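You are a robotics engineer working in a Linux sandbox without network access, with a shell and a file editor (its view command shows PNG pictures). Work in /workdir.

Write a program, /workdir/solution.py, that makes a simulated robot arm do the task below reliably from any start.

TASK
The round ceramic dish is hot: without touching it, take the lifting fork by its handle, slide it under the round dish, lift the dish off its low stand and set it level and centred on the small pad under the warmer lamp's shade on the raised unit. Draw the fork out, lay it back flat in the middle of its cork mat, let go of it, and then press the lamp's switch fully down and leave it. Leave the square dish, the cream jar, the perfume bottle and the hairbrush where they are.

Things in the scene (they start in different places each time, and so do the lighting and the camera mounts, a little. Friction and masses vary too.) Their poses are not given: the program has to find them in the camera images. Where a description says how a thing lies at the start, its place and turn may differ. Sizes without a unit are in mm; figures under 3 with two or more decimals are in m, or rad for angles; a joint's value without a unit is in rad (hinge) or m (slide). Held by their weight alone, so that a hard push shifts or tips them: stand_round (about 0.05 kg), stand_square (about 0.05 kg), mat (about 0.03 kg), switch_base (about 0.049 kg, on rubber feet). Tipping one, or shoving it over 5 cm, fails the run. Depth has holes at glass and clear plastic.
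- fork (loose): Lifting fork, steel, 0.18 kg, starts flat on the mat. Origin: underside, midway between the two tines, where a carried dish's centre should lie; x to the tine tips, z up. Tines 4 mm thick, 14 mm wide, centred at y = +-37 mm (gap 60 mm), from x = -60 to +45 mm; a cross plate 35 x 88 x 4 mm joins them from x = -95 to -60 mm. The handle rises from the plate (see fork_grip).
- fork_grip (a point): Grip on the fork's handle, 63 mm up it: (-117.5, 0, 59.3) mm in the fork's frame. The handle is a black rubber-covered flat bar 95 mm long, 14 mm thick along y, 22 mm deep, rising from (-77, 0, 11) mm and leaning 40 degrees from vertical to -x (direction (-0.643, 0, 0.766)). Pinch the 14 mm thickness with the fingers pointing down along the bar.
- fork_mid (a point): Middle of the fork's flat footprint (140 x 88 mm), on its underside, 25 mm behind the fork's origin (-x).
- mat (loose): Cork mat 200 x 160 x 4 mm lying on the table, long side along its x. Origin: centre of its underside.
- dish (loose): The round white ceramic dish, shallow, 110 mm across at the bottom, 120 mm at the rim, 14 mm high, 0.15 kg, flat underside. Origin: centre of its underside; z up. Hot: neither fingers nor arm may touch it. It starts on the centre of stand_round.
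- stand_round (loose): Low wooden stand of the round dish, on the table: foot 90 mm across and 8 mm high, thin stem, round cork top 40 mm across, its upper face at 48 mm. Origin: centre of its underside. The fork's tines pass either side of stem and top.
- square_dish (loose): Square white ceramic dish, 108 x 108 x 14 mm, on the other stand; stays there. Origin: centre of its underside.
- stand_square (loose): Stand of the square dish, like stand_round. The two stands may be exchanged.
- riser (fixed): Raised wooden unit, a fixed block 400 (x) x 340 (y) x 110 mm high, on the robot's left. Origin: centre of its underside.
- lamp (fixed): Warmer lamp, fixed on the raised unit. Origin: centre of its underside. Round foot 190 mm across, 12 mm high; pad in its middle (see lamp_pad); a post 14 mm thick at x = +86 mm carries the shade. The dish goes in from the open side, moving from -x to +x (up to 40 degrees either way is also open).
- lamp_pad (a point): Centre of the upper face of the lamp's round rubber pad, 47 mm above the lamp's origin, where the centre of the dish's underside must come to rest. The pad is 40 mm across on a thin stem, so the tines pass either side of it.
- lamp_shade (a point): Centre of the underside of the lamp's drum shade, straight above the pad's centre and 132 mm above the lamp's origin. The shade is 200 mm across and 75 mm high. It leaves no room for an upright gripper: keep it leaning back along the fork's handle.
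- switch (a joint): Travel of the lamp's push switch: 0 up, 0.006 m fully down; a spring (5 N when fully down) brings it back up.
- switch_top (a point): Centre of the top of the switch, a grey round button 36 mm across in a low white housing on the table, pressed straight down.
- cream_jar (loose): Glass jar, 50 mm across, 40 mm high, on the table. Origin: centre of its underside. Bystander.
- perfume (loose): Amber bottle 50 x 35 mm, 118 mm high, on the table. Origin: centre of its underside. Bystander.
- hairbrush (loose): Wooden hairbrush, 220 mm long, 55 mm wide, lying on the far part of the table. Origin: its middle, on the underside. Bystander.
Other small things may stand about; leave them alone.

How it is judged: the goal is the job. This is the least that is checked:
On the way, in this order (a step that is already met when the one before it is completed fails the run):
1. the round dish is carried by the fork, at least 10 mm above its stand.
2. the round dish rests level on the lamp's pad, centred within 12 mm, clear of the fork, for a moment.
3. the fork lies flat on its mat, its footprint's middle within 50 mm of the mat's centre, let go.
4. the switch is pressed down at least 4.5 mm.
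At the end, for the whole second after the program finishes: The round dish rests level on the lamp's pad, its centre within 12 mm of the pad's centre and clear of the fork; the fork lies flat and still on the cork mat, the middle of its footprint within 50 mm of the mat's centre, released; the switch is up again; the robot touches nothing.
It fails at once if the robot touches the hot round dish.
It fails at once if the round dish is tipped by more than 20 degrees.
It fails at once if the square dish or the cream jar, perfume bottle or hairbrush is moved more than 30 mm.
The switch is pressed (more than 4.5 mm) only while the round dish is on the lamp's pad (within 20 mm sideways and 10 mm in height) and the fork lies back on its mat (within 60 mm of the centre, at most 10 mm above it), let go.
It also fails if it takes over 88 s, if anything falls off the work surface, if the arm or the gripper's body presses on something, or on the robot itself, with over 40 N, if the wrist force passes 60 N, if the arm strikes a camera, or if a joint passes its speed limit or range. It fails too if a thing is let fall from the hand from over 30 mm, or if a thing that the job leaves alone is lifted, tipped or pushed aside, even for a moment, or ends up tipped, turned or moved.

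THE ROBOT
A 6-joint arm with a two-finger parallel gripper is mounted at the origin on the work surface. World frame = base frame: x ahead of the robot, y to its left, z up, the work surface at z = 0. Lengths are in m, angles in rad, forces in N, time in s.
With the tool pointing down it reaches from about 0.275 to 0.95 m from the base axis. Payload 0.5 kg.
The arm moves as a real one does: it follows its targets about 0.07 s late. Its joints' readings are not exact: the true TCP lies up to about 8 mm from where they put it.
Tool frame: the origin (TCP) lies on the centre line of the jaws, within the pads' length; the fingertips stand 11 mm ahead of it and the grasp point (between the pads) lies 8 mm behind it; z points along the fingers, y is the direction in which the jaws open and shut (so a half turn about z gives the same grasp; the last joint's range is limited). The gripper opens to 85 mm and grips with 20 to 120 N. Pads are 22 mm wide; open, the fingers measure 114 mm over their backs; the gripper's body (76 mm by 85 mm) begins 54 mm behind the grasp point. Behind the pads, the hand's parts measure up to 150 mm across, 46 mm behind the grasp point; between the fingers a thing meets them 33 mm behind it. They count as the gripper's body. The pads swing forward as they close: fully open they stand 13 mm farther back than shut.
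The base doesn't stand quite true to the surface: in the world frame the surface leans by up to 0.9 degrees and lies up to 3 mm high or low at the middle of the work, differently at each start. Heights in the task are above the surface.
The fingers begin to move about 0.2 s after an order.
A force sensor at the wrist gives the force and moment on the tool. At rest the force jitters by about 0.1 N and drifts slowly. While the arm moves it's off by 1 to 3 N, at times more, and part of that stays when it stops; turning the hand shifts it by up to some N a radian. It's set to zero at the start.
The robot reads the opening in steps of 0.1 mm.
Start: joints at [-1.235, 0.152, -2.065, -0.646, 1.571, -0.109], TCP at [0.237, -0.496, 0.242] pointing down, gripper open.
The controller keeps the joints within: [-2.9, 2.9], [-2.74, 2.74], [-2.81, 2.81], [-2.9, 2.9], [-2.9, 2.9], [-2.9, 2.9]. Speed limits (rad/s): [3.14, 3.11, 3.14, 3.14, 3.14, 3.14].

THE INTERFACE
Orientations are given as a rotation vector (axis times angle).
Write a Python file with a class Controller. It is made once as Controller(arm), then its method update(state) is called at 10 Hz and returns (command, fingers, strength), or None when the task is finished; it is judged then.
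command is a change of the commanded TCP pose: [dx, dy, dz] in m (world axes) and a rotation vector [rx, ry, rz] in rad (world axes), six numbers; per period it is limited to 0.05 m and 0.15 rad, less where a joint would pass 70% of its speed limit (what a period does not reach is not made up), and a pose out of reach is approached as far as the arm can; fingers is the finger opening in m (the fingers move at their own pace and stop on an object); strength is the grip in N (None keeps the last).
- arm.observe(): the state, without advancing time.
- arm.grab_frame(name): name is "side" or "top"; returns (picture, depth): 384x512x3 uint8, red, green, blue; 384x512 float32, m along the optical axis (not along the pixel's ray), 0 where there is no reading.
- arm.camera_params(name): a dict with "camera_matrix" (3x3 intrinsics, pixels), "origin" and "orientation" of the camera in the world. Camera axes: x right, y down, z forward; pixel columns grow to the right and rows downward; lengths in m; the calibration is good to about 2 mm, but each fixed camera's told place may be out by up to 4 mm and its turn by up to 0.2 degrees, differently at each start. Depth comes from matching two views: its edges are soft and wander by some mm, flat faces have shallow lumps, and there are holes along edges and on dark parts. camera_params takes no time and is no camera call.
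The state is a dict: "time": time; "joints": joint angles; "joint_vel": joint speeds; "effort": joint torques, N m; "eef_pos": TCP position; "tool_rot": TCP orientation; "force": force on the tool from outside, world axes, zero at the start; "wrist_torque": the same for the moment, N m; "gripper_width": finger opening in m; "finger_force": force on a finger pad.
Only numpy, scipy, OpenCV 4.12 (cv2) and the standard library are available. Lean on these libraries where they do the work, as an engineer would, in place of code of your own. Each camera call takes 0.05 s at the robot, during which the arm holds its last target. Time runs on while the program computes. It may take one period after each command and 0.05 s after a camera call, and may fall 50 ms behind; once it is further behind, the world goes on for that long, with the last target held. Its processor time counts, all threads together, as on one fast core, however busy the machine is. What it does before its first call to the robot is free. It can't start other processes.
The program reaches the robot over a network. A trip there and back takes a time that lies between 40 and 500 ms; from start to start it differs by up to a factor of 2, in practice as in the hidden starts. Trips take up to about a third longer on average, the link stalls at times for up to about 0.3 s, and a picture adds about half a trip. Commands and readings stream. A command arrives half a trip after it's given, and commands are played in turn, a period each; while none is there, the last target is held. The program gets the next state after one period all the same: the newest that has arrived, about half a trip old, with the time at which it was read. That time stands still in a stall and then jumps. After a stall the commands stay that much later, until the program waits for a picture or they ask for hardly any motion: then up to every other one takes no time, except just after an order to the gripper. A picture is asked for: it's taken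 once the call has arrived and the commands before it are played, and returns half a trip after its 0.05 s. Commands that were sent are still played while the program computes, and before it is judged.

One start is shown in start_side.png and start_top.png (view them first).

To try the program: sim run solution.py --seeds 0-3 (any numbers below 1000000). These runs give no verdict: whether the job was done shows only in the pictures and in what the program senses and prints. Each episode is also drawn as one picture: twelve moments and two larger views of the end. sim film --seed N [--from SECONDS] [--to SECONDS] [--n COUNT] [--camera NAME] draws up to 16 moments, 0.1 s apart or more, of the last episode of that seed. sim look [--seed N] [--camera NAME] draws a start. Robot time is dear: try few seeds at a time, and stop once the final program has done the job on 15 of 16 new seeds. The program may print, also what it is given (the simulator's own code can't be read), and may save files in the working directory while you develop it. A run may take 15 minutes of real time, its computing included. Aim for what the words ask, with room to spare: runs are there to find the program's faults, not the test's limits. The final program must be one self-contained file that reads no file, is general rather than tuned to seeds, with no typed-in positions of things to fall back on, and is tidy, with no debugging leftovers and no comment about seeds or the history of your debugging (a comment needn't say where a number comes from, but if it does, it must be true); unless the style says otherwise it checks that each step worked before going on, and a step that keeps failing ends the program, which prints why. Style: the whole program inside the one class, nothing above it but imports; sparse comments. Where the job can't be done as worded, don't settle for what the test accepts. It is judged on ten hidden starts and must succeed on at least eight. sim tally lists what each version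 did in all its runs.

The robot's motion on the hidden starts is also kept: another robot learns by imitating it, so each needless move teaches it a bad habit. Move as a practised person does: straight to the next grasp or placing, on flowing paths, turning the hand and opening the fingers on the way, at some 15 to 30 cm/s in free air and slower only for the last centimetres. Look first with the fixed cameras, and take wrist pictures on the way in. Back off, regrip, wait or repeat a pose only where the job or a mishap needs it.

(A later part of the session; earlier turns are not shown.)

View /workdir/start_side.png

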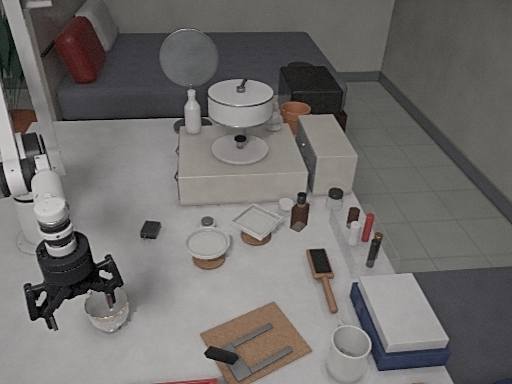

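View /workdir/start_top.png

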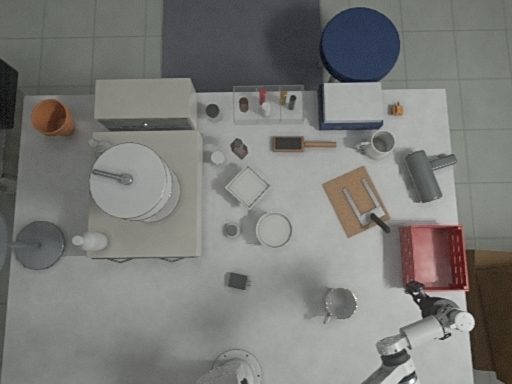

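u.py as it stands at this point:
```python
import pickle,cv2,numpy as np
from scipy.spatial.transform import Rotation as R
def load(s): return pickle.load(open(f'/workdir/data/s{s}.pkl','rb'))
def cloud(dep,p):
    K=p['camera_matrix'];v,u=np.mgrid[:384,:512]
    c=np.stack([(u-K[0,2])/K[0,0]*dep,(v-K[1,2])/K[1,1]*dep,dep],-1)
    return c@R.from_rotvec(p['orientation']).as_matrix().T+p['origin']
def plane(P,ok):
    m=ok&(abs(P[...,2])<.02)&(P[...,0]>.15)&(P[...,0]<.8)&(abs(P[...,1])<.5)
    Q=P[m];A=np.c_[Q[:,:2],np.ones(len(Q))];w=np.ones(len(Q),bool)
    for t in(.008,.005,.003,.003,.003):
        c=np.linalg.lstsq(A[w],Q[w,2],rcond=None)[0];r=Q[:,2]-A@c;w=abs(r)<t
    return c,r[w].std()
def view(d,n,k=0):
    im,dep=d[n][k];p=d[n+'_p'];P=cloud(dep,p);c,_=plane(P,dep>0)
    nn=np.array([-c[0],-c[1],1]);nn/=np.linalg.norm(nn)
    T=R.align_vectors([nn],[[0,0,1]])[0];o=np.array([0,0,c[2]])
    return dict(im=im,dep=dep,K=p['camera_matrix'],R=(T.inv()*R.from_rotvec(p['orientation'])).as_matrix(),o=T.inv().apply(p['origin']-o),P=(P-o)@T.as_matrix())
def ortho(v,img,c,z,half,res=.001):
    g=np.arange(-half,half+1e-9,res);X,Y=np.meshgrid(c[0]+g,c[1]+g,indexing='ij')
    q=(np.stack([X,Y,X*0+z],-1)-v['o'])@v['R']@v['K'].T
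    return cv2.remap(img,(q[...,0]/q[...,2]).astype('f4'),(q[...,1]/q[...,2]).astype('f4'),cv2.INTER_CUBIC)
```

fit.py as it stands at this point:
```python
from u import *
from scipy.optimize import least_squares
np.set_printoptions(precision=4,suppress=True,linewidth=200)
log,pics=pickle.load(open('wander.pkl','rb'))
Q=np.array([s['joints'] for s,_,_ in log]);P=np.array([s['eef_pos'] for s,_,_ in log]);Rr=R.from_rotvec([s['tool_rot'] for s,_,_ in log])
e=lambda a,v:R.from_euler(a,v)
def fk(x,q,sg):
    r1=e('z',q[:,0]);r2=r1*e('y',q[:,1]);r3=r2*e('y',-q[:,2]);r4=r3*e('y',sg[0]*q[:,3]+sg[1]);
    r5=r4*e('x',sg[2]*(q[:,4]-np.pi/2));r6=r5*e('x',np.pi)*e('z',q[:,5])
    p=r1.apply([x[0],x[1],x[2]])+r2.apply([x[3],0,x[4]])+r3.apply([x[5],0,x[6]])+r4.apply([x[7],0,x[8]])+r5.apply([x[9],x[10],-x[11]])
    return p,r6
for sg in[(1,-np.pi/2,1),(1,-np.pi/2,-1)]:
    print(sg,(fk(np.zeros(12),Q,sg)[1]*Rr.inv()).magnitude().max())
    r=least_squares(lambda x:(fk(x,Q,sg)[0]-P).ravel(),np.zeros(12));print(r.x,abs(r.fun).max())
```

```bash
cd /workdir; cat > solution.py <<'E'
import cv2
import numpy as np
from scipy import ndimage, optimize
from scipy.spatial import cKDTree
from scipy.spatial.transform import Rotation


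class Controller:
    """Carries the hot dish to the warmer lamp on the lifting fork, then switches the lamp on.

    Work is planned in the table frame: the world frame levelled to the measured surface.
    A pose is the TCP's (x, y, z, yaw, pitch, roll); a fork pose is (x, y, z, yaw).
    """

    class Failure(Exception):
        pass

    PERIOD = 0.1
    FREE, CARRY, NEAR, FINE = 0.27, 0.18, 0.13, 0.05
    TURN_RATE = 0.9
    GRIP, OPEN = 110.0, 0.055

    MAT_TOP, STAND_TOP, DISH_HEIGHT, DISH_RADIUS = 0.004, 0.048, 0.014, 0.060
    PAD_TOP, SHADE_BOTTOM, SHADE_TOP, SHADE_RADIUS = 0.157, 0.242, 0.317, 0.100
    SCOOP_HEIGHT = 0.024
    SCOOP_RUN, LAMP_RUN = 0.120, 0.160
    ABOVE_PAD, BELOW_PAD = 0.010, 0.020

    LEAN = np.radians(40)
    BAR = np.array([-np.sin(LEAN), 0.0, np.cos(LEAN)])
    BAR_FOOT = np.array([-0.077, 0.0, 0.011])
    # Held a little above fork_grip, so that the handle's end stays clear of the palm.
    TCP_ON_FORK = BAR_FOOT + 0.065 * BAR
    FORK_OUTLINE = np.array([(-95, -44), (45, -44), (45, -30), (-60, -30),
                             (-60, 30), (45, 30), (45, 44), (-95, 44)]) / 1000

    # Link lengths fitted to the arm's joint and TCP readings.
    SHOULDER, SIDESTEP, UPPER_ARM, FOREARM, WRIST, HAND = 0.2596, 0.06, 0.4367, 0.4096, 0.1536, 0.2023
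    JOINT_LIMITS = np.array([2.9, 2.74, 2.81, 2.9, 2.9, 2.9])
    # Spheres (x, y, z, radius) that cover the hand, in the tool frame.
    HAND_SPHERES = np.array(
        [(0, 0, 0, 12)] + [(0, 0, -z, 44) for z in (85, 115, 145)] + [(0, 0, -200, 38)]
        + [(0, side * y, -z, r) for side in (-1, 1)
           for y, z, r in ((14, 18, 15), (28, 36, 21), (48, 56, 22))]) / 1000

    def __init__(self, arm):
        cv2.setNumThreads(1)
        self.arm = arm
        self.state = None
        self.pose = None
        self.fingers = 0.085
        self.planes = {}
        self.steps = self.job()

    def update(self, state):
        self.state = state
        try:
            return next(self.steps), self.fingers, self.GRIP
        except StopIteration:
            return None
        except self.Failure as reason:
            print(f"Stopped: {reason}")
            return None

    # ---- The job ----

    def job(self):
        self.survey()
        yield from self.take_fork()
        yield from self.scoop_dish()
        yield from self.place_dish()
        yield from self.return_fork()
        yield from self.press_switch()
        print("Done: the dish is on the pad, the fork on its mat and the switch was pressed.")

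    def survey(self):
        top, side = self.look("top"), self.look("side")
        slope_x, slope_y, height = (self.planes["top"] + self.planes["side"]) / 2
        # The surface strays less from z = 0 than the cameras' reading of it does.
        self.tilt, self.origin = self.table_frame((slope_x, slope_y, 0.4 * height))
        tool = self.tilt.inv() * Rotation.from_rotvec(self.state["tool_rot"])
        self.pose = np.r_[self.tilt.inv().apply(self.state["eef_pos"] - self.origin),
                          (tool * Rotation.from_euler("x", np.pi)).as_euler("ZYX")]
        self.pad, self.lamp_yaw = self.find_lamp(top)
        self.dish = self.find_dish(top)
        self.mat, self.mat_yaw = self.find_mat(top)
        self.fork = self.find_fork(top)
        self.switch = self.find_switch(top)
        self.map_obstacles(top)
        self.scoop_yaw, self.lamp_entry = self.plan_headings()

    def take_fork(self):
        self.fingers = self.OPEN
        for _ in range(3):
            grasp = self.holding(self.fork)
            yield from self.move([(self.backed_off(grasp, 0.085), self.FREE),
                                  (self.backed_off(grasp, 0.035), self.NEAR), (grasp, 0.08)])
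            self.fingers = 0.0
            yield from self.await_fingers(lambda width: width < 0.019)
            if 0.010 < self.state["gripper_width"] < 0.019:
                return
            self.fingers = self.OPEN
            yield from self.await_fingers(lambda width: width > self.OPEN - 0.01)
            yield from self.move([(self.backed_off(grasp, 0.085), self.NEAR)])
            self.fork = self.find_fork(self.look("top"))
        raise self.Failure("the fingers keep missing the fork's handle")

    def scoop_dish(self):
        under = np.r_[self.dish, self.SCOOP_HEIGHT, self.scoop_yaw]
        ready = self.shifted(under, -self.SCOOP_RUN)
        yield from self.move(self.hop(self.fork, ready))
        self.fork_error = self.find_held_fork(self.look("top"), ready) - ready
        under -= self.fork_error
        self.inside = np.r_[self.pad, self.PAD_TOP + self.ABOVE_PAD, self.lamp_entry] - self.fork_error
        self.threshold = self.shifted(self.inside, -self.LAMP_RUN)
        yield from self.move(self.scoop_route(under, self.threshold))

    def place_dish(self):
        expected = self.threshold + self.fork_error
        dish = self.find_carried_dish(self.look("top"), expected)
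        over = self.inside.copy()
        over[:2] -= dish - expected[:2]
        down = self.shifted(over, 0, -self.ABOVE_PAD - self.BELOW_PAD)
        self.rest = self.shifted(np.r_[self.mat, self.MAT_TOP, self.mat_heading()], 0.025)
        yield from self.move(self.lamp_route(over, down) + self.homeward_route(down, self.rest))

    def return_fork(self):
        self.fingers = self.OPEN
        yield np.zeros(6)
        miss = np.linalg.norm(self.find_placed_dish(self.look("side")) - self.pad)
        if miss > 0.012:
            raise self.Failure(f"the dish lies {miss * 1000:.0f} mm from the pad's centre")
        middle = self.shifted(self.find_fork(self.look("top")), -0.025)[:2]
        if np.linalg.norm(middle - self.mat) > 0.04:
            raise self.Failure("the fork does not lie in the middle of its mat")
        yield from self.await_fingers(lambda width: width > 0.035, settle=False)
        if self.state["gripper_width"] <= 0.035:
            raise self.Failure("the fingers do not let go of the fork")

    def press_switch(self):
        touch = self.plan_press()
        yield from self.move(self.switch_route(touch), shut_after=0.09)
        yield from self.wait(6)
        rest = self.state["force"][2]
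        for i in range(60):
            if self.state["force"][2] - rest > 9:
                break
            yield self.step_to(self.raised(self.pose, -0.0006))
        yield from self.wait(6)
        yield from self.move([(self.raised(touch, 0.06), self.NEAR)])

    # ---- Routes: lists of (pose, speed on the way to it) ----

    def shifted(self, fork, ahead, up=0.0):
        return fork + [ahead * np.cos(fork[3]), ahead * np.sin(fork[3]), up, 0]

    def raised(self, pose, height):
        return pose + [0, 0, height, 0, 0, 0]

    def backed_off(self, pose, distance):
        return pose - np.r_[distance * self.tool_rotation(pose).apply([0, 0, 1]), 0, 0, 0]

    def holding(self, fork):
        tcp = self.shifted(fork, self.TCP_ON_FORK[0], self.TCP_ON_FORK[2])
        return np.r_[tcp, -self.LEAN, 0]

    def hop(self, start, end):
        """The lowest arc on which the empty fork clears everything."""
        best = None
        for height in (0.04, 0.065, 0.09, 0.115, 0.15):
            for inset in (0.25, 0.0):
                first, second = start + inset * (end - start), end + inset * (start - end)
                first[2] = second[2] = height
                route = [(self.holding(self.shifted(start, 0, 0.012)), 0.08),
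                         (self.holding(first), self.CARRY), (self.holding(second), self.FREE),
                         (self.holding(end), self.NEAR)]
                room = self.clearance(self.sample(self.holding(start), route), self.everything, True)
                if room > 0.018:
                    return route
                if best is None or room > best[0] + 0.002:
                    best = room, route
        return best[1]

    def scoop_route(self, under, threshold):
        lifted = np.r_[under[:2], self.STAND_TOP + 0.010, under[3]]
        high = np.r_[under[:2], 0.105, under[3]]
        across = high + 0.4 * (threshold - high)
        across[2] = threshold[2] - 0.005
        return [(self.holding(fork), speed) for fork, speed in (
            (self.shifted(under, -0.015), self.NEAR), (under, self.FINE), (lifted, self.FINE),
            (high, self.NEAR), (across, self.CARRY), (threshold, self.CARRY))]

    def lamp_route(self, over, down):
        return [(self.holding(fork), speed) for fork, speed in (
            (self.shifted(over, -0.015), self.NEAR), (over, 0.04), (down, 0.035),
            (self.shifted(down, -0.015), self.FINE), (self.shifted(down, -0.115), self.CARRY))]

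    def homeward_route(self, down, rest):
        out = self.shifted(down, -self.LAMP_RUN, 0.012)
        across = out + 0.85 * (rest - out)
        across[2] = 0.12
        return [(self.holding(fork), speed) for fork, speed in (
            (out, self.FREE), (across, self.FREE), (self.shifted(rest, 0, 0.07), self.FREE),
            (self.shifted(rest, 0, 0.012), self.CARRY), (rest, 0.04))]

    def switch_route(self, touch):
        clear = self.backed_off(self.holding(self.rest), 0.07)
        leaving, arriving = clear + 0.25 * (touch - clear), clear + 0.9 * (touch - clear)
        leaving[2], arriving[2] = 0.155, 0.145
        arriving[3:] = touch[3:]
        return [(clear, self.CARRY), (leaving, self.FREE), (arriving, self.FREE),
                (self.raised(touch, 0.08), self.FREE), (self.raised(touch, 0.014), self.CARRY)]

    def mat_heading(self):
        """Along the mat, the way round that the fork lay at first."""
        return self.fork[3] + self.wrap(2 * (self.mat_yaw - self.fork[3])) / 2

    # ---- Planning ----

    def plan_headings(self):
        """Directions in which the fork goes under the dish and under the shade."""
        entries = []
        for turn in np.radians(np.arange(-35, 36, 5)):
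            inside = np.r_[self.pad, self.PAD_TOP - self.BELOW_PAD, self.lamp_yaw + turn]
            poses = np.linspace(self.holding(self.shifted(inside, -self.LAMP_RUN)), self.holding(inside), 6)
            entries.append((self.awkwardness(poses, self.bystanders, False) + abs(turn) ** 2, inside[3]))
        scoops = []
        for yaw in self.fork[3] + np.radians(np.arange(-150, 151, 5)):
            under = np.r_[self.dish, self.SCOOP_HEIGHT, yaw]
            ready = self.shifted(under, -self.SCOOP_RUN)
            poses = np.r_[np.linspace(self.holding(self.shifted(ready, 0, 0.06)), self.holding(ready), 4),
                          np.linspace(self.holding(ready), self.holding(under), 6)]
            travel = np.linalg.norm(ready[:2] - self.fork[:2])
            scoops.append((self.awkwardness(poses, self.bystanders, True) + 2 * travel
                           + 0.4 * abs(yaw - self.fork[3]), yaw))
        cost, scoop, entry = min((a + b + 0.5 * abs(entry - scoop), scoop, entry)
                                 for a, scoop in scoops for b, entry in entries)
        if not np.isfinite(cost):
            raise self.Failure("there is no free way for the fork under the dish and into the lamp")
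        return scoop, entry

    def plan_press(self):
        """The hand's pose on the button: upright unless it has to lean away from a neighbour."""
        options = []
        for lean in np.radians([0, 12, 24]):
            for yaw in self.rest[3] + np.radians(np.arange(-135, 136, 15)):
                pose = np.r_[self.switch, yaw, -lean, 0]
                low_edge = [-0.008 if lean else 0, 0, 0.011]
                pose[:3] -= self.tool_rotation(pose).apply(low_edge)
                poses = np.linspace(self.raised(pose, -0.006), self.raised(pose, 0.09), 5)
                options.append((self.awkwardness(poses, self.around_switch, False)
                                + 0.3 * abs(yaw - self.rest[3]) + lean, pose))
        cost, pose = min(options, key=lambda option: option[0])
        if not np.isfinite(cost):
            raise self.Failure("there is no room for the hand above the switch")
        return pose

    def awkwardness(self, poses, obstacles, with_fork):
        """Cost of coming close to obstacles, joint limits or the arm's own base."""
        joints, _, knuckle = self.solve_arm(poses)
        spare = np.min(self.JOINT_LIMITS - np.abs(joints))
        from_base = np.min(np.hypot(knuckle[:, 0], knuckle[:, 1]))
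        if not (spare > 0.05 and from_base > 0.15):
            return np.inf
        room = self.clearance(poses, obstacles, with_fork)
        if room < 0.002:
            return np.inf
        return (8 * max(0, 1 - room / 0.035) ** 2 + 3 * max(0, 1 - spare / 0.3) ** 2
                + 3 * max(0, (0.23 - from_base) / 0.08) ** 2)

    def clearance(self, poses, obstacles, with_fork):
        spheres = self.HAND_SPHERES
        if with_fork:
            fork = [(x, y, 0.004) for x in np.linspace(-0.088, 0.038, 10) for y in (-0.037, 0.037)]
            fork += [(-0.088, y, 0.004) for y in (-0.018, 0, 0.018)]
            fork += [self.BAR_FOOT + along * self.BAR for along in (0.015, 0.035)]
            to_tool = self.tool_rotation(np.array([0, 0, 0, 0, -self.LEAN, 0])).inv()
            spheres = np.r_[spheres, np.c_[to_tool.apply(fork - self.TCP_ON_FORK), np.full(len(fork), 0.007)]]
        hand = np.einsum("nij,kj->nki", self.tool_rotation(poses).as_matrix(), spheres[:, :3]) + poses[:, None, :3]
        centres = np.concatenate([hand, self.wrist_spheres(poses)], axis=1)
        radii = np.r_[spheres[:, 3], np.full(centres.shape[1] - len(spheres), 0.036)]
        return min(0.05, np.min(obstacles.query(centres, distance_upper_bound=0.09)[0] - radii))

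    def wrist_spheres(self, poses):
        """Centres along the wrist link and along the fourth joint's motor."""
        joints, wrist, knuckle = self.solve_arm(poses)
        right = np.c_[np.sin(joints[:, 0]), -np.cos(joints[:, 0]), np.zeros(len(poses))]
        return np.stack([knuckle + share * (wrist - knuckle) for share in (0, 0.33, 0.67)]
                        + [knuckle + out * right for out in (0.045, 0.09)], axis=1)

    def solve_arm(self, poses):
        """Joint angles (nan out of reach), wrist centres and fourth-joint centres for poses."""
        tool = self.tool_rotation(poses)
        wrist = poses[:, :3] - self.HAND * tool.apply([0, 0, 1])
        with np.errstate(invalid="ignore"):
            pan = np.arctan2(wrist[:, 1], wrist[:, 0]) - np.arcsin(
                np.minimum(1, self.SIDESTEP / np.hypot(wrist[:, 0], wrist[:, 1])))
            in_plane = Rotation.from_euler("z", -pan[:, None]) * tool * Rotation.from_euler("x", np.pi)
            pitch, swing, spin = in_plane.as_euler("YXZ").T
            knuckle = wrist - self.WRIST * np.c_[np.cos(pitch) * np.cos(pan), np.cos(pitch) * np.sin(pan), -np.sin(pitch)]
            out, up = knuckle[:, 0] * np.cos(pan) + knuckle[:, 1] * np.sin(pan), knuckle[:, 2] - self.SHOULDER
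            elbow = np.arccos((out ** 2 + up ** 2 - self.UPPER_ARM ** 2 - self.FOREARM ** 2)
                              / (2 * self.UPPER_ARM * self.FOREARM))
        shoulder = np.arctan2(out, up) - np.arctan2(self.FOREARM * np.sin(elbow),
                                                    self.UPPER_ARM + self.FOREARM * np.cos(elbow))
        joints = np.c_[pan, shoulder, -elbow, pitch - shoulder - elbow + np.pi / 2, swing + np.pi / 2, -spin]
        return joints, wrist, knuckle

    # ---- Motion ----

    def wrap(self, angle):
        return (angle + np.pi) % (2 * np.pi) - np.pi

    def tool_rotation(self, pose):
        return Rotation.from_euler("ZYX", pose[..., 3:] + [0, 0, np.pi])

    def sample(self, start, route):
        """One pose per period along the route, with rounded corners and soft ends."""
        knots, times = [start], [0.0]
        for pose, speed in route:
            change = pose - knots[-1]
            joints = self.solve_arm(np.linspace(knots[-1], pose, 9))[0]
            times.append(times[-1] + max(np.linalg.norm(change[:3]) / speed,
                                         np.linalg.norm(change[3:]) / self.TURN_RATE,
                                         8 * np.nanmax(np.abs(np.diff(joints, axis=0)), initial=0.001) / 1.6))
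            knots.append(pose)
        tick = self.PERIOD / 5
        kernel = np.hanning(29)
        periods = int(np.ceil(times[-1] / self.PERIOD)) + 5
        clock = (np.arange(5 * periods + 1) - 12.5) * tick
        path = np.column_stack([np.interp(clock, times, column) for column in np.transpose(knots)])
        path = ndimage.convolve1d(path, kernel / kernel.sum(), axis=0, mode="nearest")[5::5]
        path[-1] = knots[-1]
        return path

    def step_to(self, pose):
        turn = self.tool_rotation(pose) * self.tool_rotation(self.pose).inv()
        command = np.r_[self.tilt.apply(pose[:3] - self.pose[:3]), self.tilt.apply(turn.as_rotvec())]
        self.pose = pose
        return command

    def move(self, route, shut_after=np.inf):
        start, resting = self.pose, self.state["force"]
        for pose in self.sample(start, route):
            if np.linalg.norm(self.state["force"] - resting) > 25:
                raise self.Failure("the hand has run into something")
            if np.linalg.norm(pose[:3] - start[:3]) > shut_after:
                self.fingers = 0.0
            yield self.step_to(pose)

    def wait(self, periods):
        for _ in range(periods):
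            yield np.zeros(6)

    def await_fingers(self, reached, settle=True):
        for _ in range(25):
            if reached(self.state["gripper_width"]) and (not settle or self.state["finger_force"] > 20
                                                         or self.state["gripper_width"] < 0.008):
                return
            yield np.zeros(6)

    # ---- Cameras ----

    def table_frame(self, plane):
        """Turn and origin of the table frame for a plane (slope x, slope y, height at mid-reach)."""
        tilt = Rotation.from_rotvec([plane[1], -plane[0], 0])
        middle = np.array([0.5, 0, 0])
        return tilt, middle + [0, 0, plane[2]] - tilt.apply(middle)

    def look(self, name):
        """A picture with its points and camera pose in the table frame as this camera sees it."""
        picture, depth = self.arm.grab_frame(name)
        camera = self.arm.camera_params(name)
        matrix = np.asarray(camera["camera_matrix"])
        turn = Rotation.from_rotvec(camera["orientation"])
        rows, columns = np.indices(depth.shape)
        local = np.dstack([(columns - matrix[0, 2]) / matrix[0, 0] * depth,
                           (rows - matrix[1, 2]) / matrix[1, 1] * depth, depth])
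        if name not in self.planes:
            self.planes[name] = self.fit_table(turn.apply(local[depth > 0][::3]) + camera["origin"])
        tilt, origin = self.table_frame(self.planes[name])
        axes = (tilt.inv() * turn).as_matrix()
        eye = tilt.inv().apply(camera["origin"] - origin)
        points = local @ axes.T + eye
        points[depth <= 0] = 0
        colour = picture.astype(np.float32) + 8
        return {"points": points, "height": points[..., 2].astype(np.float32), "valid": depth > 0,
                "shade": np.log(colour.mean(axis=2)), "eye": eye, "projection": axes @ matrix.T,
                "warmth": (colour[..., 0] - colour[..., 2]) / colour.sum(axis=2)}

    def fit_table(self, points):
        points = points[np.all(np.abs(points - [0.5, 0, 0]) < [0.35, 0.55, 0.025], axis=1)]
        terms = np.c_[points[:, 0] - 0.5, points[:, 1], np.ones(len(points))]
        flat = np.ones(len(points), bool)
        for band in (0.008, 0.005, 0.004, 0.003, 0.003):
            plane = np.linalg.lstsq(terms[flat], points[flat, 2], rcond=None)[0]
            flat = np.abs(terms @ plane - points[:, 2]) < band
        return plane

    def read(self, view, image, xy, z):
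        """Values of an image at the places where table points (xy, z) appear in it."""
        pixel = (xy - view["eye"][:2]) @ view["projection"][:2] + (z - view["eye"][2]) * view["projection"][2]
        where = (pixel[..., :2] / pixel[..., 2:]).astype(np.float32)
        values = cv2.remap(image.astype(np.float32, copy=False), where.reshape(-1, *where.shape[-2:]),
                           None, cv2.INTER_LINEAR)
        return values.reshape(xy.shape[:-1])

    def grid(self, centre, half, cell):
        steps = np.arange(-round(half / cell), round(half / cell) + 1) * cell
        return np.stack(np.meshgrid(centre[0] + steps, centre[1] + steps, indexing="ij"), axis=-1)

    def circles(self, radii, count=72):
        angles = np.linspace(0, 2 * np.pi, count, endpoint=False)
        return np.multiply.outer(radii, np.c_[np.cos(angles), np.sin(angles)])

    def disc_candidates(self, view, z, band, radius, centre=(0.55, 0.0), half=0.55):
        """Centres of free-standing patches of about this radius at this height, best first."""
        cell = 0.004
        places = self.grid(centre, half, cell)
        level = self.read(view, np.abs(view["height"] - z) < band, places, z)
        reach = np.linalg.norm(self.grid((0, 0), radius + 0.02, cell), axis=-1)
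        disc, ring = reach < radius - 0.004, (reach > radius + 0.006) & (reach < radius + 0.018)
        score = cv2.filter2D(level, -1, disc / disc.sum() - ring / ring.sum())
        peaks = (score == ndimage.maximum_filter(score, 11)) & (score > 0.4)
        return places[peaks][np.argsort(-score[peaks])][:8]

    def fit_rim(self, view, guess, z, inner, outer, search=0.006):
        """Centre about which the picture shows the sharpest rings, and their sharpness."""
        rings = self.circles(np.arange(inner, outer + 1e-6, 0.0015))
        for half, cell in ((search, 0.0015), (0.0015, 0.0005)):
            centres = self.grid(guess, half, cell).reshape(-1, 2)
            shade = self.read(view, view["shade"], centres[:, None, None] + rings, z)
            edges = np.tanh(np.diff(shade, axis=1) / 0.1).mean(axis=2)
            sharpness = np.sqrt((edges ** 2).mean(axis=1))
            guess = centres[np.argmax(sharpness)]
        return guess, sharpness.max()

    def find_lamp(self, view):
        found = self.disc_candidates(view, self.SHADE_TOP, 0.02, self.SHADE_RADIUS)
        if not len(found):
            raise self.Failure("the lamp is not to be seen")
        centre, _ = self.fit_rim(view, found[0], self.SHADE_TOP, 0.094, 0.106)
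        # The bracket on top of the shade runs from its centre to the post.
        spokes = self.circles(np.linspace(0.025, 0.08, 12), 180)
        heights = self.read(view, view["height"], centre + spokes, self.SHADE_TOP + 0.012)
        ridge = ndimage.gaussian_filter1d(np.median(heights, axis=0), 2, mode="wrap")
        x, y = spokes[0, np.argmax(ridge)]
        return centre, np.arctan2(y, x)

    def find_dish(self, view):
        rim = self.STAND_TOP + self.DISH_HEIGHT
        fits = [self.fit_rim(view, guess, rim - 0.002, 0.050, 0.065)
                for guess in self.disc_candidates(view, rim - 0.006, 0.012, self.DISH_RADIUS)]
        centre, sharpness = max(fits, key=lambda fit: fit[1], default=(None, 0))
        if sharpness < 0.1:
            raise self.Failure("the round dish is not to be seen")
        return centre

    def find_carried_dish(self, view, fork):
        rim = fork[2] + 0.004 + self.DISH_HEIGHT
        found = self.disc_candidates(view, rim - 0.006, 0.018, self.DISH_RADIUS, fork[:2], 0.11)
        if not len(found) or np.linalg.norm(found[0] - fork[:2]) > 0.025:
            raise self.Failure("the dish is not riding on the fork")
        return self.fit_rim(view, found[0], rim - 0.002, 0.050, 0.065)[0]

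    def find_placed_dish(self, view):
        return self.pad

    def find_mat(self, view):
        cell = 0.003
        places = self.grid((0.55, 0), 0.6, cell)
        raised = ndimage.binary_dilation(ndimage.binary_opening(view["height"] > 0.014), iterations=2)
        cork = self.read(view, (view["warmth"] > 0.09) & view["valid"] & ~raised & (view["height"] > -0.015),
                         places, self.MAT_TOP) > 0.5
        labels, _ = ndimage.label(ndimage.binary_opening(cork, iterations=2))
        if not labels.any():
            raise self.Failure("the mat is not to be seen")
        patch = places[labels == 1 + np.argmax(np.bincount(labels.ravel())[1:])]
        centre, size, angle = cv2.minAreaRect(patch.astype(np.float32))
        if np.abs(np.sort(size) - [0.16, 0.2]).max() > 0.03:
            raise self.Failure("no cork patch has the size of the mat")
        return np.array(centre), np.radians(angle + (90 if size[1] > size[0] else 0))

    def on_fork(self, xy, poses):
        """Table xy of fork-frame points, for one or several (x, y, yaw)."""
        moved = (xy[..., 0] + 1j * xy[..., 1]) * np.exp(1j * poses[..., 2:]) + poses[..., :1] + 1j * poses[..., 1:2]
        return np.stack([moved.real, moved.imag], axis=-1)

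    def fork_contrast(self, view, image, poses, z, gap):
        """Inside minus outside of the image at points all along the fork's outline."""
        points, inward = [], []
        for start, end in zip(self.FORK_OUTLINE[:-1], self.FORK_OUTLINE[1:]):
            length = np.linalg.norm(end - start)
            for along in np.arange(0.003, length - 0.002, 0.004):
                points.append(start + along * (end - start) / length)
                inward.append(np.array([start[1] - end[1], end[0] - start[0]]) / length)
        inside, outside = (self.read(view, image, self.on_fork(points + side * gap * np.array(inward), poses), z)
                           for side in (1, -1))
        return inside - outside

    def pose_grid(self, pose, half, cell, turns):
        return np.array([(*xy, pose[2] + turn) for xy in self.grid(pose, half, cell).reshape(-1, 2) for turn in turns])

    def find_fork(self, view):
        """The fork lying on the mat, as bare steel against cork."""
        steel, z = -view["warmth"], self.MAT_TOP + 0.003
        poses = self.pose_grid(np.r_[self.mat, self.mat_yaw], 0.042, 0.006,
                               np.radians(np.r_[-30:31:6, 150:211:6]))
        poses[:, :2] += 0.025 * np.c_[np.cos(poses[:, 2]), np.sin(poses[:, 2])]
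        best = poses[np.argmax(self.fork_contrast(view, steel, poses, z, 0.006).mean(axis=1))]
        for cell, turn in ((0.002, 1.5), (0.0006, 0.4)):
            poses = self.pose_grid(best, 4 * cell, cell, np.radians(turn * np.arange(-3, 4)))
            contrast = self.fork_contrast(view, steel, poses, z, 0.003).mean(axis=1)
            best = poses[np.argmax(contrast)]
        if contrast.max() < 0.04:
            raise self.Failure("the fork is not to be seen on its mat")
        return np.r_[best[:2], self.MAT_TOP, self.wrap(best[2])]

    def find_held_fork(self, view, expected):
        z = expected[2] + 0.004
        poses = self.pose_grid(expected[[0, 1, 3]], 0.018, 0.001, [0])
        ridge = self.fork_contrast(view, np.clip(view["height"], 0, z), poses, z, 0.006).mean(axis=1)
        return np.r_[poses[np.argmax(ridge), :2], expected[2:]]

    def find_switch(self, view):
        """A low round thing whose middle is darker than its edge on every side."""
        options = []
        for guess in self.disc_candidates(view, 0.02, 0.011, 0.025):
            z = np.median(self.read(view, view["height"], guess + self.circles([0.004, 0.008]), 0.02))
            centres = self.grid(guess, 0.009, 0.001).reshape(-1, 2)
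            shade = self.read(view, view["shade"], centres[:, None, None] + self.circles([0.015, 0.0215], 36), z)
            contrast = np.sort(shade[:, 1] - shade[:, 0], axis=1)[:, 3:18].mean(axis=1)
            options.append((contrast.max(), np.r_[centres[np.argmax(contrast)], z]))
        contrast, top = max(options, key=lambda option: option[0], default=(0, None))
        if contrast < 0.08:
            raise self.Failure("the switch is not to be seen")
        return top

    def map_obstacles(self, view):
        """Columns of points under all that stands on the table, except the arm and the fork."""
        cell = 0.006
        points = view["points"][ndimage.binary_opening(view["height"] > 0.012)]
        points = points[np.all(np.abs(points - [0.5, 0, 0.17]) < [0.42, 0.6, 0.17], axis=1)]
        arm = np.r_[self.wrist_spheres(self.pose[None])[0],
                    [self.backed_off(self.pose, back)[:3] for back in (0.03, 0.08, 0.14, 0.2)]]
        handle = self.shifted(self.fork, -0.115)[:2]
        from_lamp = np.linalg.norm(points[:, :2] - self.pad, axis=1)
        points = points[(cKDTree(arm).query(points)[0] > 0.1) & (np.hypot(*points[:, :2].T) > 0.13)
                        & (np.linalg.norm(points[:, :2] - handle, axis=1) > 0.05)
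                        & ((points[:, 2] < 0.22) | (from_lamp < 0.11) | (points[:, 1] > self.pad[1]))
                        & ((points[:, 2] < 0.125) | (from_lamp > 0.125))]
        cells, index = np.unique(np.round(points[:, :2] / cell) @ [1, 1j], return_inverse=True)
        tops = np.zeros(len(cells))
        np.maximum.at(tops, index, points[:, 2])
        heights = tops[:, None] - np.arange(0, 0.12, 0.012)
        column, layer = np.nonzero(heights > 0.008)
        points = np.c_[cells.real[column] * cell, cells.imag[column] * cell, heights[column, layer]]
        rim = self.pad + self.circles(self.SHADE_RADIUS)
        points = np.vstack([points] + [np.c_[rim, np.full(len(rim), z)]
                                       for z in np.linspace(self.SHADE_BOTTOM, self.SHADE_TOP, 8)])
        is_dish = np.linalg.norm(points[:, :2] - self.dish, axis=1) < self.DISH_RADIUS + 0.012
        is_switch = (np.linalg.norm(points[:, :2] - self.switch[:2], axis=1) < 0.04) & (points[:, 2] < 0.03)
        stays = ~is_dish | (points[:, 2] < self.STAND_TOP)
        self.everything, self.bystanders, self.around_switch = (
            cKDTree(points[keep], balanced_tree=False) for keep in (slice(None), ~is_dish, stays & ~is_switch))
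E
cat > off.py <<'E'
from u import *
import sys,time,glob
from solution import Controller
np.set_printoptions(precision=3,suppress=True,linewidth=200)
class Arm:
    def __init__(s,d,k=0): s.d=d;s.k=k
    def grab_frame(s,n): return s.d[n][s.k]
    def camera_params(s,n): return s.d[n+'_p']
def ctl(s,k=0):
    d=load(s);c=Controller(Arm(d,k));c.state=d['state'];c.survey();return c
if __name__=='__main__':
  ims=[]
  for s in map(int,sys.argv[1:]):
    t=time.process_time()
    try: c=ctl(s)
    except Controller.Failure as e: print(s,e);continue
    t=time.process_time()-t
    c2=ctl(s,1)
    top=c.look('top')
    c.rest=c.shifted(np.r_[c.mat,c.MAT_TOP,c.mat_heading()],.025);touch=c.plan_press()
    D=np.degrees
    print(s,'t%.2f'%t,'fork',c.fork[:2],'%.0f'%D(c.fork[3]),'mat %.0f'%D(c.mat_heading()),'dish',c.dish,'pad',c.pad,'%.0f'%D(c.lamp_yaw),'sw',c.switch,'scoop %.0f entry %.0f'%(D(c.scoop_yaw),D(c.lamp_entry)),'press',D(touch[3:5]).round())
    print('    rep',(np.r_[c.fork-c2.fork,c.dish-c2.dish,c.pad-c2.pad,c.switch-c2.switch]*1000).round(1),'dishfits',[round(float(c.fit_rim(top,g,.06,.05,.065)[1]),2) for g in c.disc_candidates(top,.056,.012,.06)])
    under=np.r_[c.dish,c.SCOOP_HEIGHT,c.scoop_yaw];ready=c.shifted(under,-c.SCOOP_RUN);ins=np.r_[c.pad,.167,c.lamp_entry];th=c.shifted(ins,-c.LAMP_RUN);down=c.shifted(ins,0,-.03);g=c.holding(c.fork)
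    out=[]
    for nm,st,r,ob,f in [('grasp',c.pose,[(c.backed_off(g,.085),.27),(g,.1)],c.everything,0),('hop',g,c.hop(c.fork,ready),c.everything,1),('scoop',c.holding(ready),c.scoop_route(under,th),c.bystanders,1),('lamp',c.holding(th),c.lamp_route(ins,down),c.bystanders,0),('home',c.holding(c.shifted(down,-.115)),c.homeward_route(down,c.rest),c.around_switch,1),('sw',c.holding(c.rest),c.switch_route(touch)+[(c.raised(touch,-.006),.05)],c.around_switch,0)]:
        P=c.sample(st,r);q,_,k=c.solve_arm(P)
        out.append('%s %.1fs room %.0f base %.0f spare %.2f dq %.2f'%(nm,len(P)/10,1000*c.clearance(P,ob,f),1000*np.hypot(k[:,0],k[:,1]).min(),(c.JOINT_LIMITS-abs(q)).min(),abs(np.diff(q,axis=0)).max()))
    print('    '+' | '.join(out))
    im=cv2.resize(c.arm.d['top'][0][0],None,fx=2,fy=2,interpolation=cv2.INTER_CUBIC)
    def dr(xy,z,col=(255,0,0)):
        p=(np.c_[xy,np.full(len(xy),z)]-top['eye'])@top['projection'];cv2.polylines(im,[np.round((p[:,:2]/p[:,2:]*2+.5)*16).astype('i4')],True,col,1,cv2.LINE_AA,4)
    dr(c.dish+c.circles(.06),.062);dr(c.pad+c.circles(.1),.317);dr(c.switch[:2]+c.circles(.018),c.switch[2]);dr(np.array([c.pad,c.pad+.09*np.array([np.cos(c.lamp_yaw),np.sin(c.lamp_yaw)])]),.33)
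    for f,col in((c.fork,(255,0,0)),(ready,(0,0,255)),(th,(0,160,0)),(c.rest,(255,255,0))):dr(c.on_fork(c.FORK_OUTLINE,f[[0,1,3]]),f[2]+.004,col)
    ims.append(im[230:590,110:810])
  while len(ims)%3: ims.append(ims[0]*0)
  cv2.imwrite('o.png',np.vstack([np.hstack(ims[i:i+3]) for i in range(0,len(ims),3)])[...,::-1])
E
OMP_NUM_THREADS=1 OPENBLAS_NUM_THREADS=1 python3 off.py 0 1 2 3 4 5 6 7 8 9 10 11
python3 - <<'E'
from off import *
c=ctl(0);log,_=pickle.load(open('wander.pkl','rb'))
P=np.array([np.r_[s['eef_pos'],(R.from_rotvec(s['tool_rot'])*R.from_euler('x',np.pi)).as_euler('ZYX')] for s,_,_ in log])
print(abs(c.solve_arm(P)[0]-[s['joints'] for s,_,_ in log]).max(0))
E
```

View /workdir/o.png

```text
0 no cork patch has the size of the mat
1 t1.48 fork [ 0.507 -0.343] 43 mat 35 dish [ 0.456 -0.128] pad [0.542 0.301] 110 sw [0.471 0.058 0.021] scoop 88 entry 95 press [35. -0.]
    rep [-0.  -0.   0.   0.5  0.   0.   0.   0.   0.   0.  -2.7] dishfits [0.34, 0.15]
    grasp 3.6s room 36 base 371 spare 0.60 dq 0.10 | hop 1.6s room 18 base 458 spare 0.31 dq 0.10 | scoop 4.4s room 32 base 427 spare 0.31 dq 0.03 | lamp 3.8s room 14 base 414 spare 0.64 dq 0.04 | home 3.1s room 10 base 381 spare 0.64 dq 0.06 | sw 3.6s room 50 base 272 spare 0.33 dq 0.08
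2 t0.99 fork [ 0.561 -0.376] 34 mat 41 dish [ 0.516 -0.151] pad [0.486 0.264] 82 sw [0.443 0.04  0.023] scoop 79 entry 77 press [41. -0.]
    rep [ 0.1 -0.1  0.  -3.7 -0.   0.   0.   0.   0.   1.   1.8] dishfits [0.37, 0.13]
    grasp 3.5s room -5 base 378 spare 0.62 dq 0.10 | hop 1.6s room 3 base 470 spare 0.45 dq 0.11 | scoop 4.3s room 36 base 268 spare 0.40 dq 0.04 | lamp 3.8s room 14 base 264 spare 0.33 dq 0.06 | home 3.1s room 11 base 264 spare 0.34 dq 0.06 | sw 3.7s room 18 base 286 spare 0.36 dq 0.07
3 t1.18 fork [ 0.524 -0.321] 35 mat 31 dish [ 0.655 -0.181] pad [0.495 0.305] 98 sw [0.442 0.083 0.025] scoop 20 entry 83 press [-44.  -0.]
    rep [ 0.  -0.   0.  -4.6  0.   0.   0.5  0.   0.  -0.   1.4] dishfits [0.38, 0.14]
    grasp 3.5s room 20 base 354 spare 0.54 dq 0.10 | hop 1.4s room 23 base 286 spare 0.35 dq 0.13 | scoop 4.3s room 28 base 287 spare 0.36 dq 0.09 | lamp 3.8s room 14 base 303 spare 0.43 dq 0.05 | home 3.0s room 10 base 304 spare 0.43 dq 0.06 | sw 3.6s room 18 base 241 spare 0.23 dq 0.15
4 t0.74 fork [ 0.507 -0.281] 24 mat 29 dish [ 0.558 -0.119] pad [0.494 0.278] 108 sw [0.495 0.047 0.023] scoop 44 entry 93 press [29. -0.]
    rep [-0.  -0.   0.   7.  -0.   0.   0.   0.   0.   1.  -1.5] dishfits [0.31, 0.15]
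    grasp 3.3s room 48 base 299 spare 0.38 dq 0.09 | hop 1.2s room 18 base 321 spare 0.43 dq 0.10 | scoop 3.9s room 21 base 321 spare 0.43 dq 0.09 | lamp 3.8s room 14 base 356 spare 0.57 dq 0.04 | home 2.8s room 10 base 342 spare 0.53 dq 0.09 | sw 3.4s room 33 base 275 spare 0.33 dq 0.08
5 t0.99 fork [ 0.607 -0.354] 31 mat 39 dish [ 0.561 -0.176] pad [0.466 0.204] 90 sw [ 0.486 -0.026  0.021] scoop 56 entry 75 press [39. -0.]
    rep [-0.3 -0.1  0.   0.   0.   0.   0.   0.  -3.   2.  -0.9] dishfits [0.35, 0.18]
    grasp 3.4s room 48 base 376 spare 0.61 dq 0.09 | hop 1.3s room 1 base 458 spare 0.63 dq 0.12 | scoop 4.1s room 25 base 264 spare 0.41 dq 0.04 | lamp 3.8s room 14 base 248 spare 0.29 dq 0.06 | home 2.9s room 3 base 253 spare 0.33 dq 0.06 | sw 3.4s room 46 base 335 spare 0.47 dq 0.07
6 t1.13 fork [ 0.578 -0.402] 29 mat 29 dish [ 0.545 -0.204] pad [0.522 0.298] 102 sw [0.52  0.046 0.021] scoop 89 entry 92 press [ 29. -12.]
    rep [-0.   0.3  0.   1.9  0.   0.   0.   0.   0.   1.  -2. ] dishfits [0.33, 0.1]
    grasp 3.4s room 14 base 385 spare 0.63 dq 0.09 | hop 1.9s room 15 base 480 spare 0.33 dq 0.12 | scoop 4.7s room 44 base 401 spare 0.33 dq 0.03 | lamp 3.8s room 14 base 380 spare 0.62 dq 0.04 | home 3.2s room 10 base 390 spare 0.63 dq 0.06 | sw 3.8s room 8 base 322 spare 0.44 dq 0.07
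7 t1.00 fork [ 0.513 -0.222] 29 mat 29 dish [ 0.667 -0.092] pad [0.515 0.209] 74 sw [ 0.506 -0.028  0.021] scoop 34 entry 69 press [44. -0.]
    rep [ 0.2 -0.3  0.  -3.   0.   0.  -0.5  0.   0.   0.  -0.1] dishfits [0.33, 0.16]
    grasp 3.4s room 50 base 280 spare 0.33 dq 0.09 | hop 1.3s room 17 base 301 spare 0.38 dq 0.05 | scoop 3.8s room 22 base 259 spare 0.37 dq 0.08 | lamp 3.8s room 14 base 256 spare 0.31 dq 0.06 | home 2.3s room 10 base 256 spare 0.32 dq 0.09 | sw 3.0s room 26 base 290 spare 0.37 dq 0.09
8 t0.91 fork [ 0.563 -0.404] 18 mat 20 dish [ 0.542 -0.199] pad [0.501 0.292] 94 sw [ 0.481 -0.425  0.022] scoop 58 entry 79 press [20. -0.]
    rep [   0.1   -0.2    0.    -6.2    0.     0.     0.     0.    12.  -456.     1. ] dishfits [0.36, 0.14]
    grasp 3.2s room 31 base 370 spare 0.58 dq 0.08 | hop 1.5s room 19 base 431 spare 0.63 dq 0.12 | scoop 4.5s room 23 base 288 spare 0.44 dq 0.03 | lamp 3.8s room 14 base 286 spare 0.38 dq 0.05 | home 3.1s room 10 base 286 spare 0.39 dq 0.06 | sw 2.6s room 35 base 425 spare 0.64 dq 0.09
9 t0.50 fork [ 0.625 -0.269] 33 mat 40 dish [ 0.557 -0.081] pad [0.556 0.333] 110 sw [0.464 0.097 0.02 ] scoop 113 entry 115 press [40. -0.]
    rep [-0.1 -0.5  0.  -7.   0.   0.   0.   0.   0.  -1.  -1.3] dishfits [0.34, 0.11]
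    grasp 3.4s room 50 base 357 spare 0.54 dq 0.08 | hop 2.3s room 16 base 429 spare 0.20 dq 0.13 | scoop 4.3s room 17 base 580 spare 0.20 dq 0.04 | lamp 3.8s room 14 base 523 spare 0.63 dq 0.03 | home 3.1s room 13 base 459 spare 0.63 dq 0.08 | sw 3.5s room 42 base 302 spare 0.40 dq 0.07
10 t0.57 fork [ 0.552 -0.315] 26 mat 23 dish [ 0.652 -0.124] pad [0.523 0.307] 98 sw [0.45  0.076 0.02 ] scoop 76 entry 83 press [23. -0.]
    rep [ 0.5  0.6  0.  -0.   0.   0.   0.   0.   0.   1.  -1.2] dishfits [0.35, 0.17]
    grasp 3.3s room 42 base 339 spare 0.49 dq 0.09 | hop 1.8s room 18 base 385 spare 0.61 dq 0.12 | scoop 4.4s room 26 base 334 spare 0.55 dq 0.03 | lamp 3.8s room 14 base 331 spare 0.50 dq 0.05 | home 2.9s room 11 base 320 spare 0.47 dq 0.08 | sw 3.5s room 32 base 261 spare 0.29 dq 0.08
Traceback (most recent call last):
  File "/workdir/off.py", line 20, in <module>
    c.rest=c.shifted(np.r_[c.mat,c.MAT_TOP,c.mat_heading()],.025);touch=c.plan_press()
                                                                        ~~~~~~~~~~~~^^
  File "/workdir/solution.py", line 255, in plan_press
    raise self.Failure("there is no room for the hand above the switch")
solution.Controller.Failure: there is no room for the hand above the switch
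Traceback (most recent call last):
  File "<stdin>", line 2, in <module>
  File "/workdir/off.py", line 10, in ctl
    d=load(s);c=Controller(Arm(d,k));c.state=d['state'];c.survey();return c
                                                        ~~~~~~~~^^
  File "/workdir/solution.py", line 86, in survey
    self.mat, self.mat_yaw = self.find_mat(top)
                             ~~~~~~~~~~~~~^^^^^
  File "/workdir/solution.py", line 481, in find_mat
    raise self.Failure("no cork patch has the size of the mat")
solution.Controller.Failure: no cork patch has the size of the mat
```

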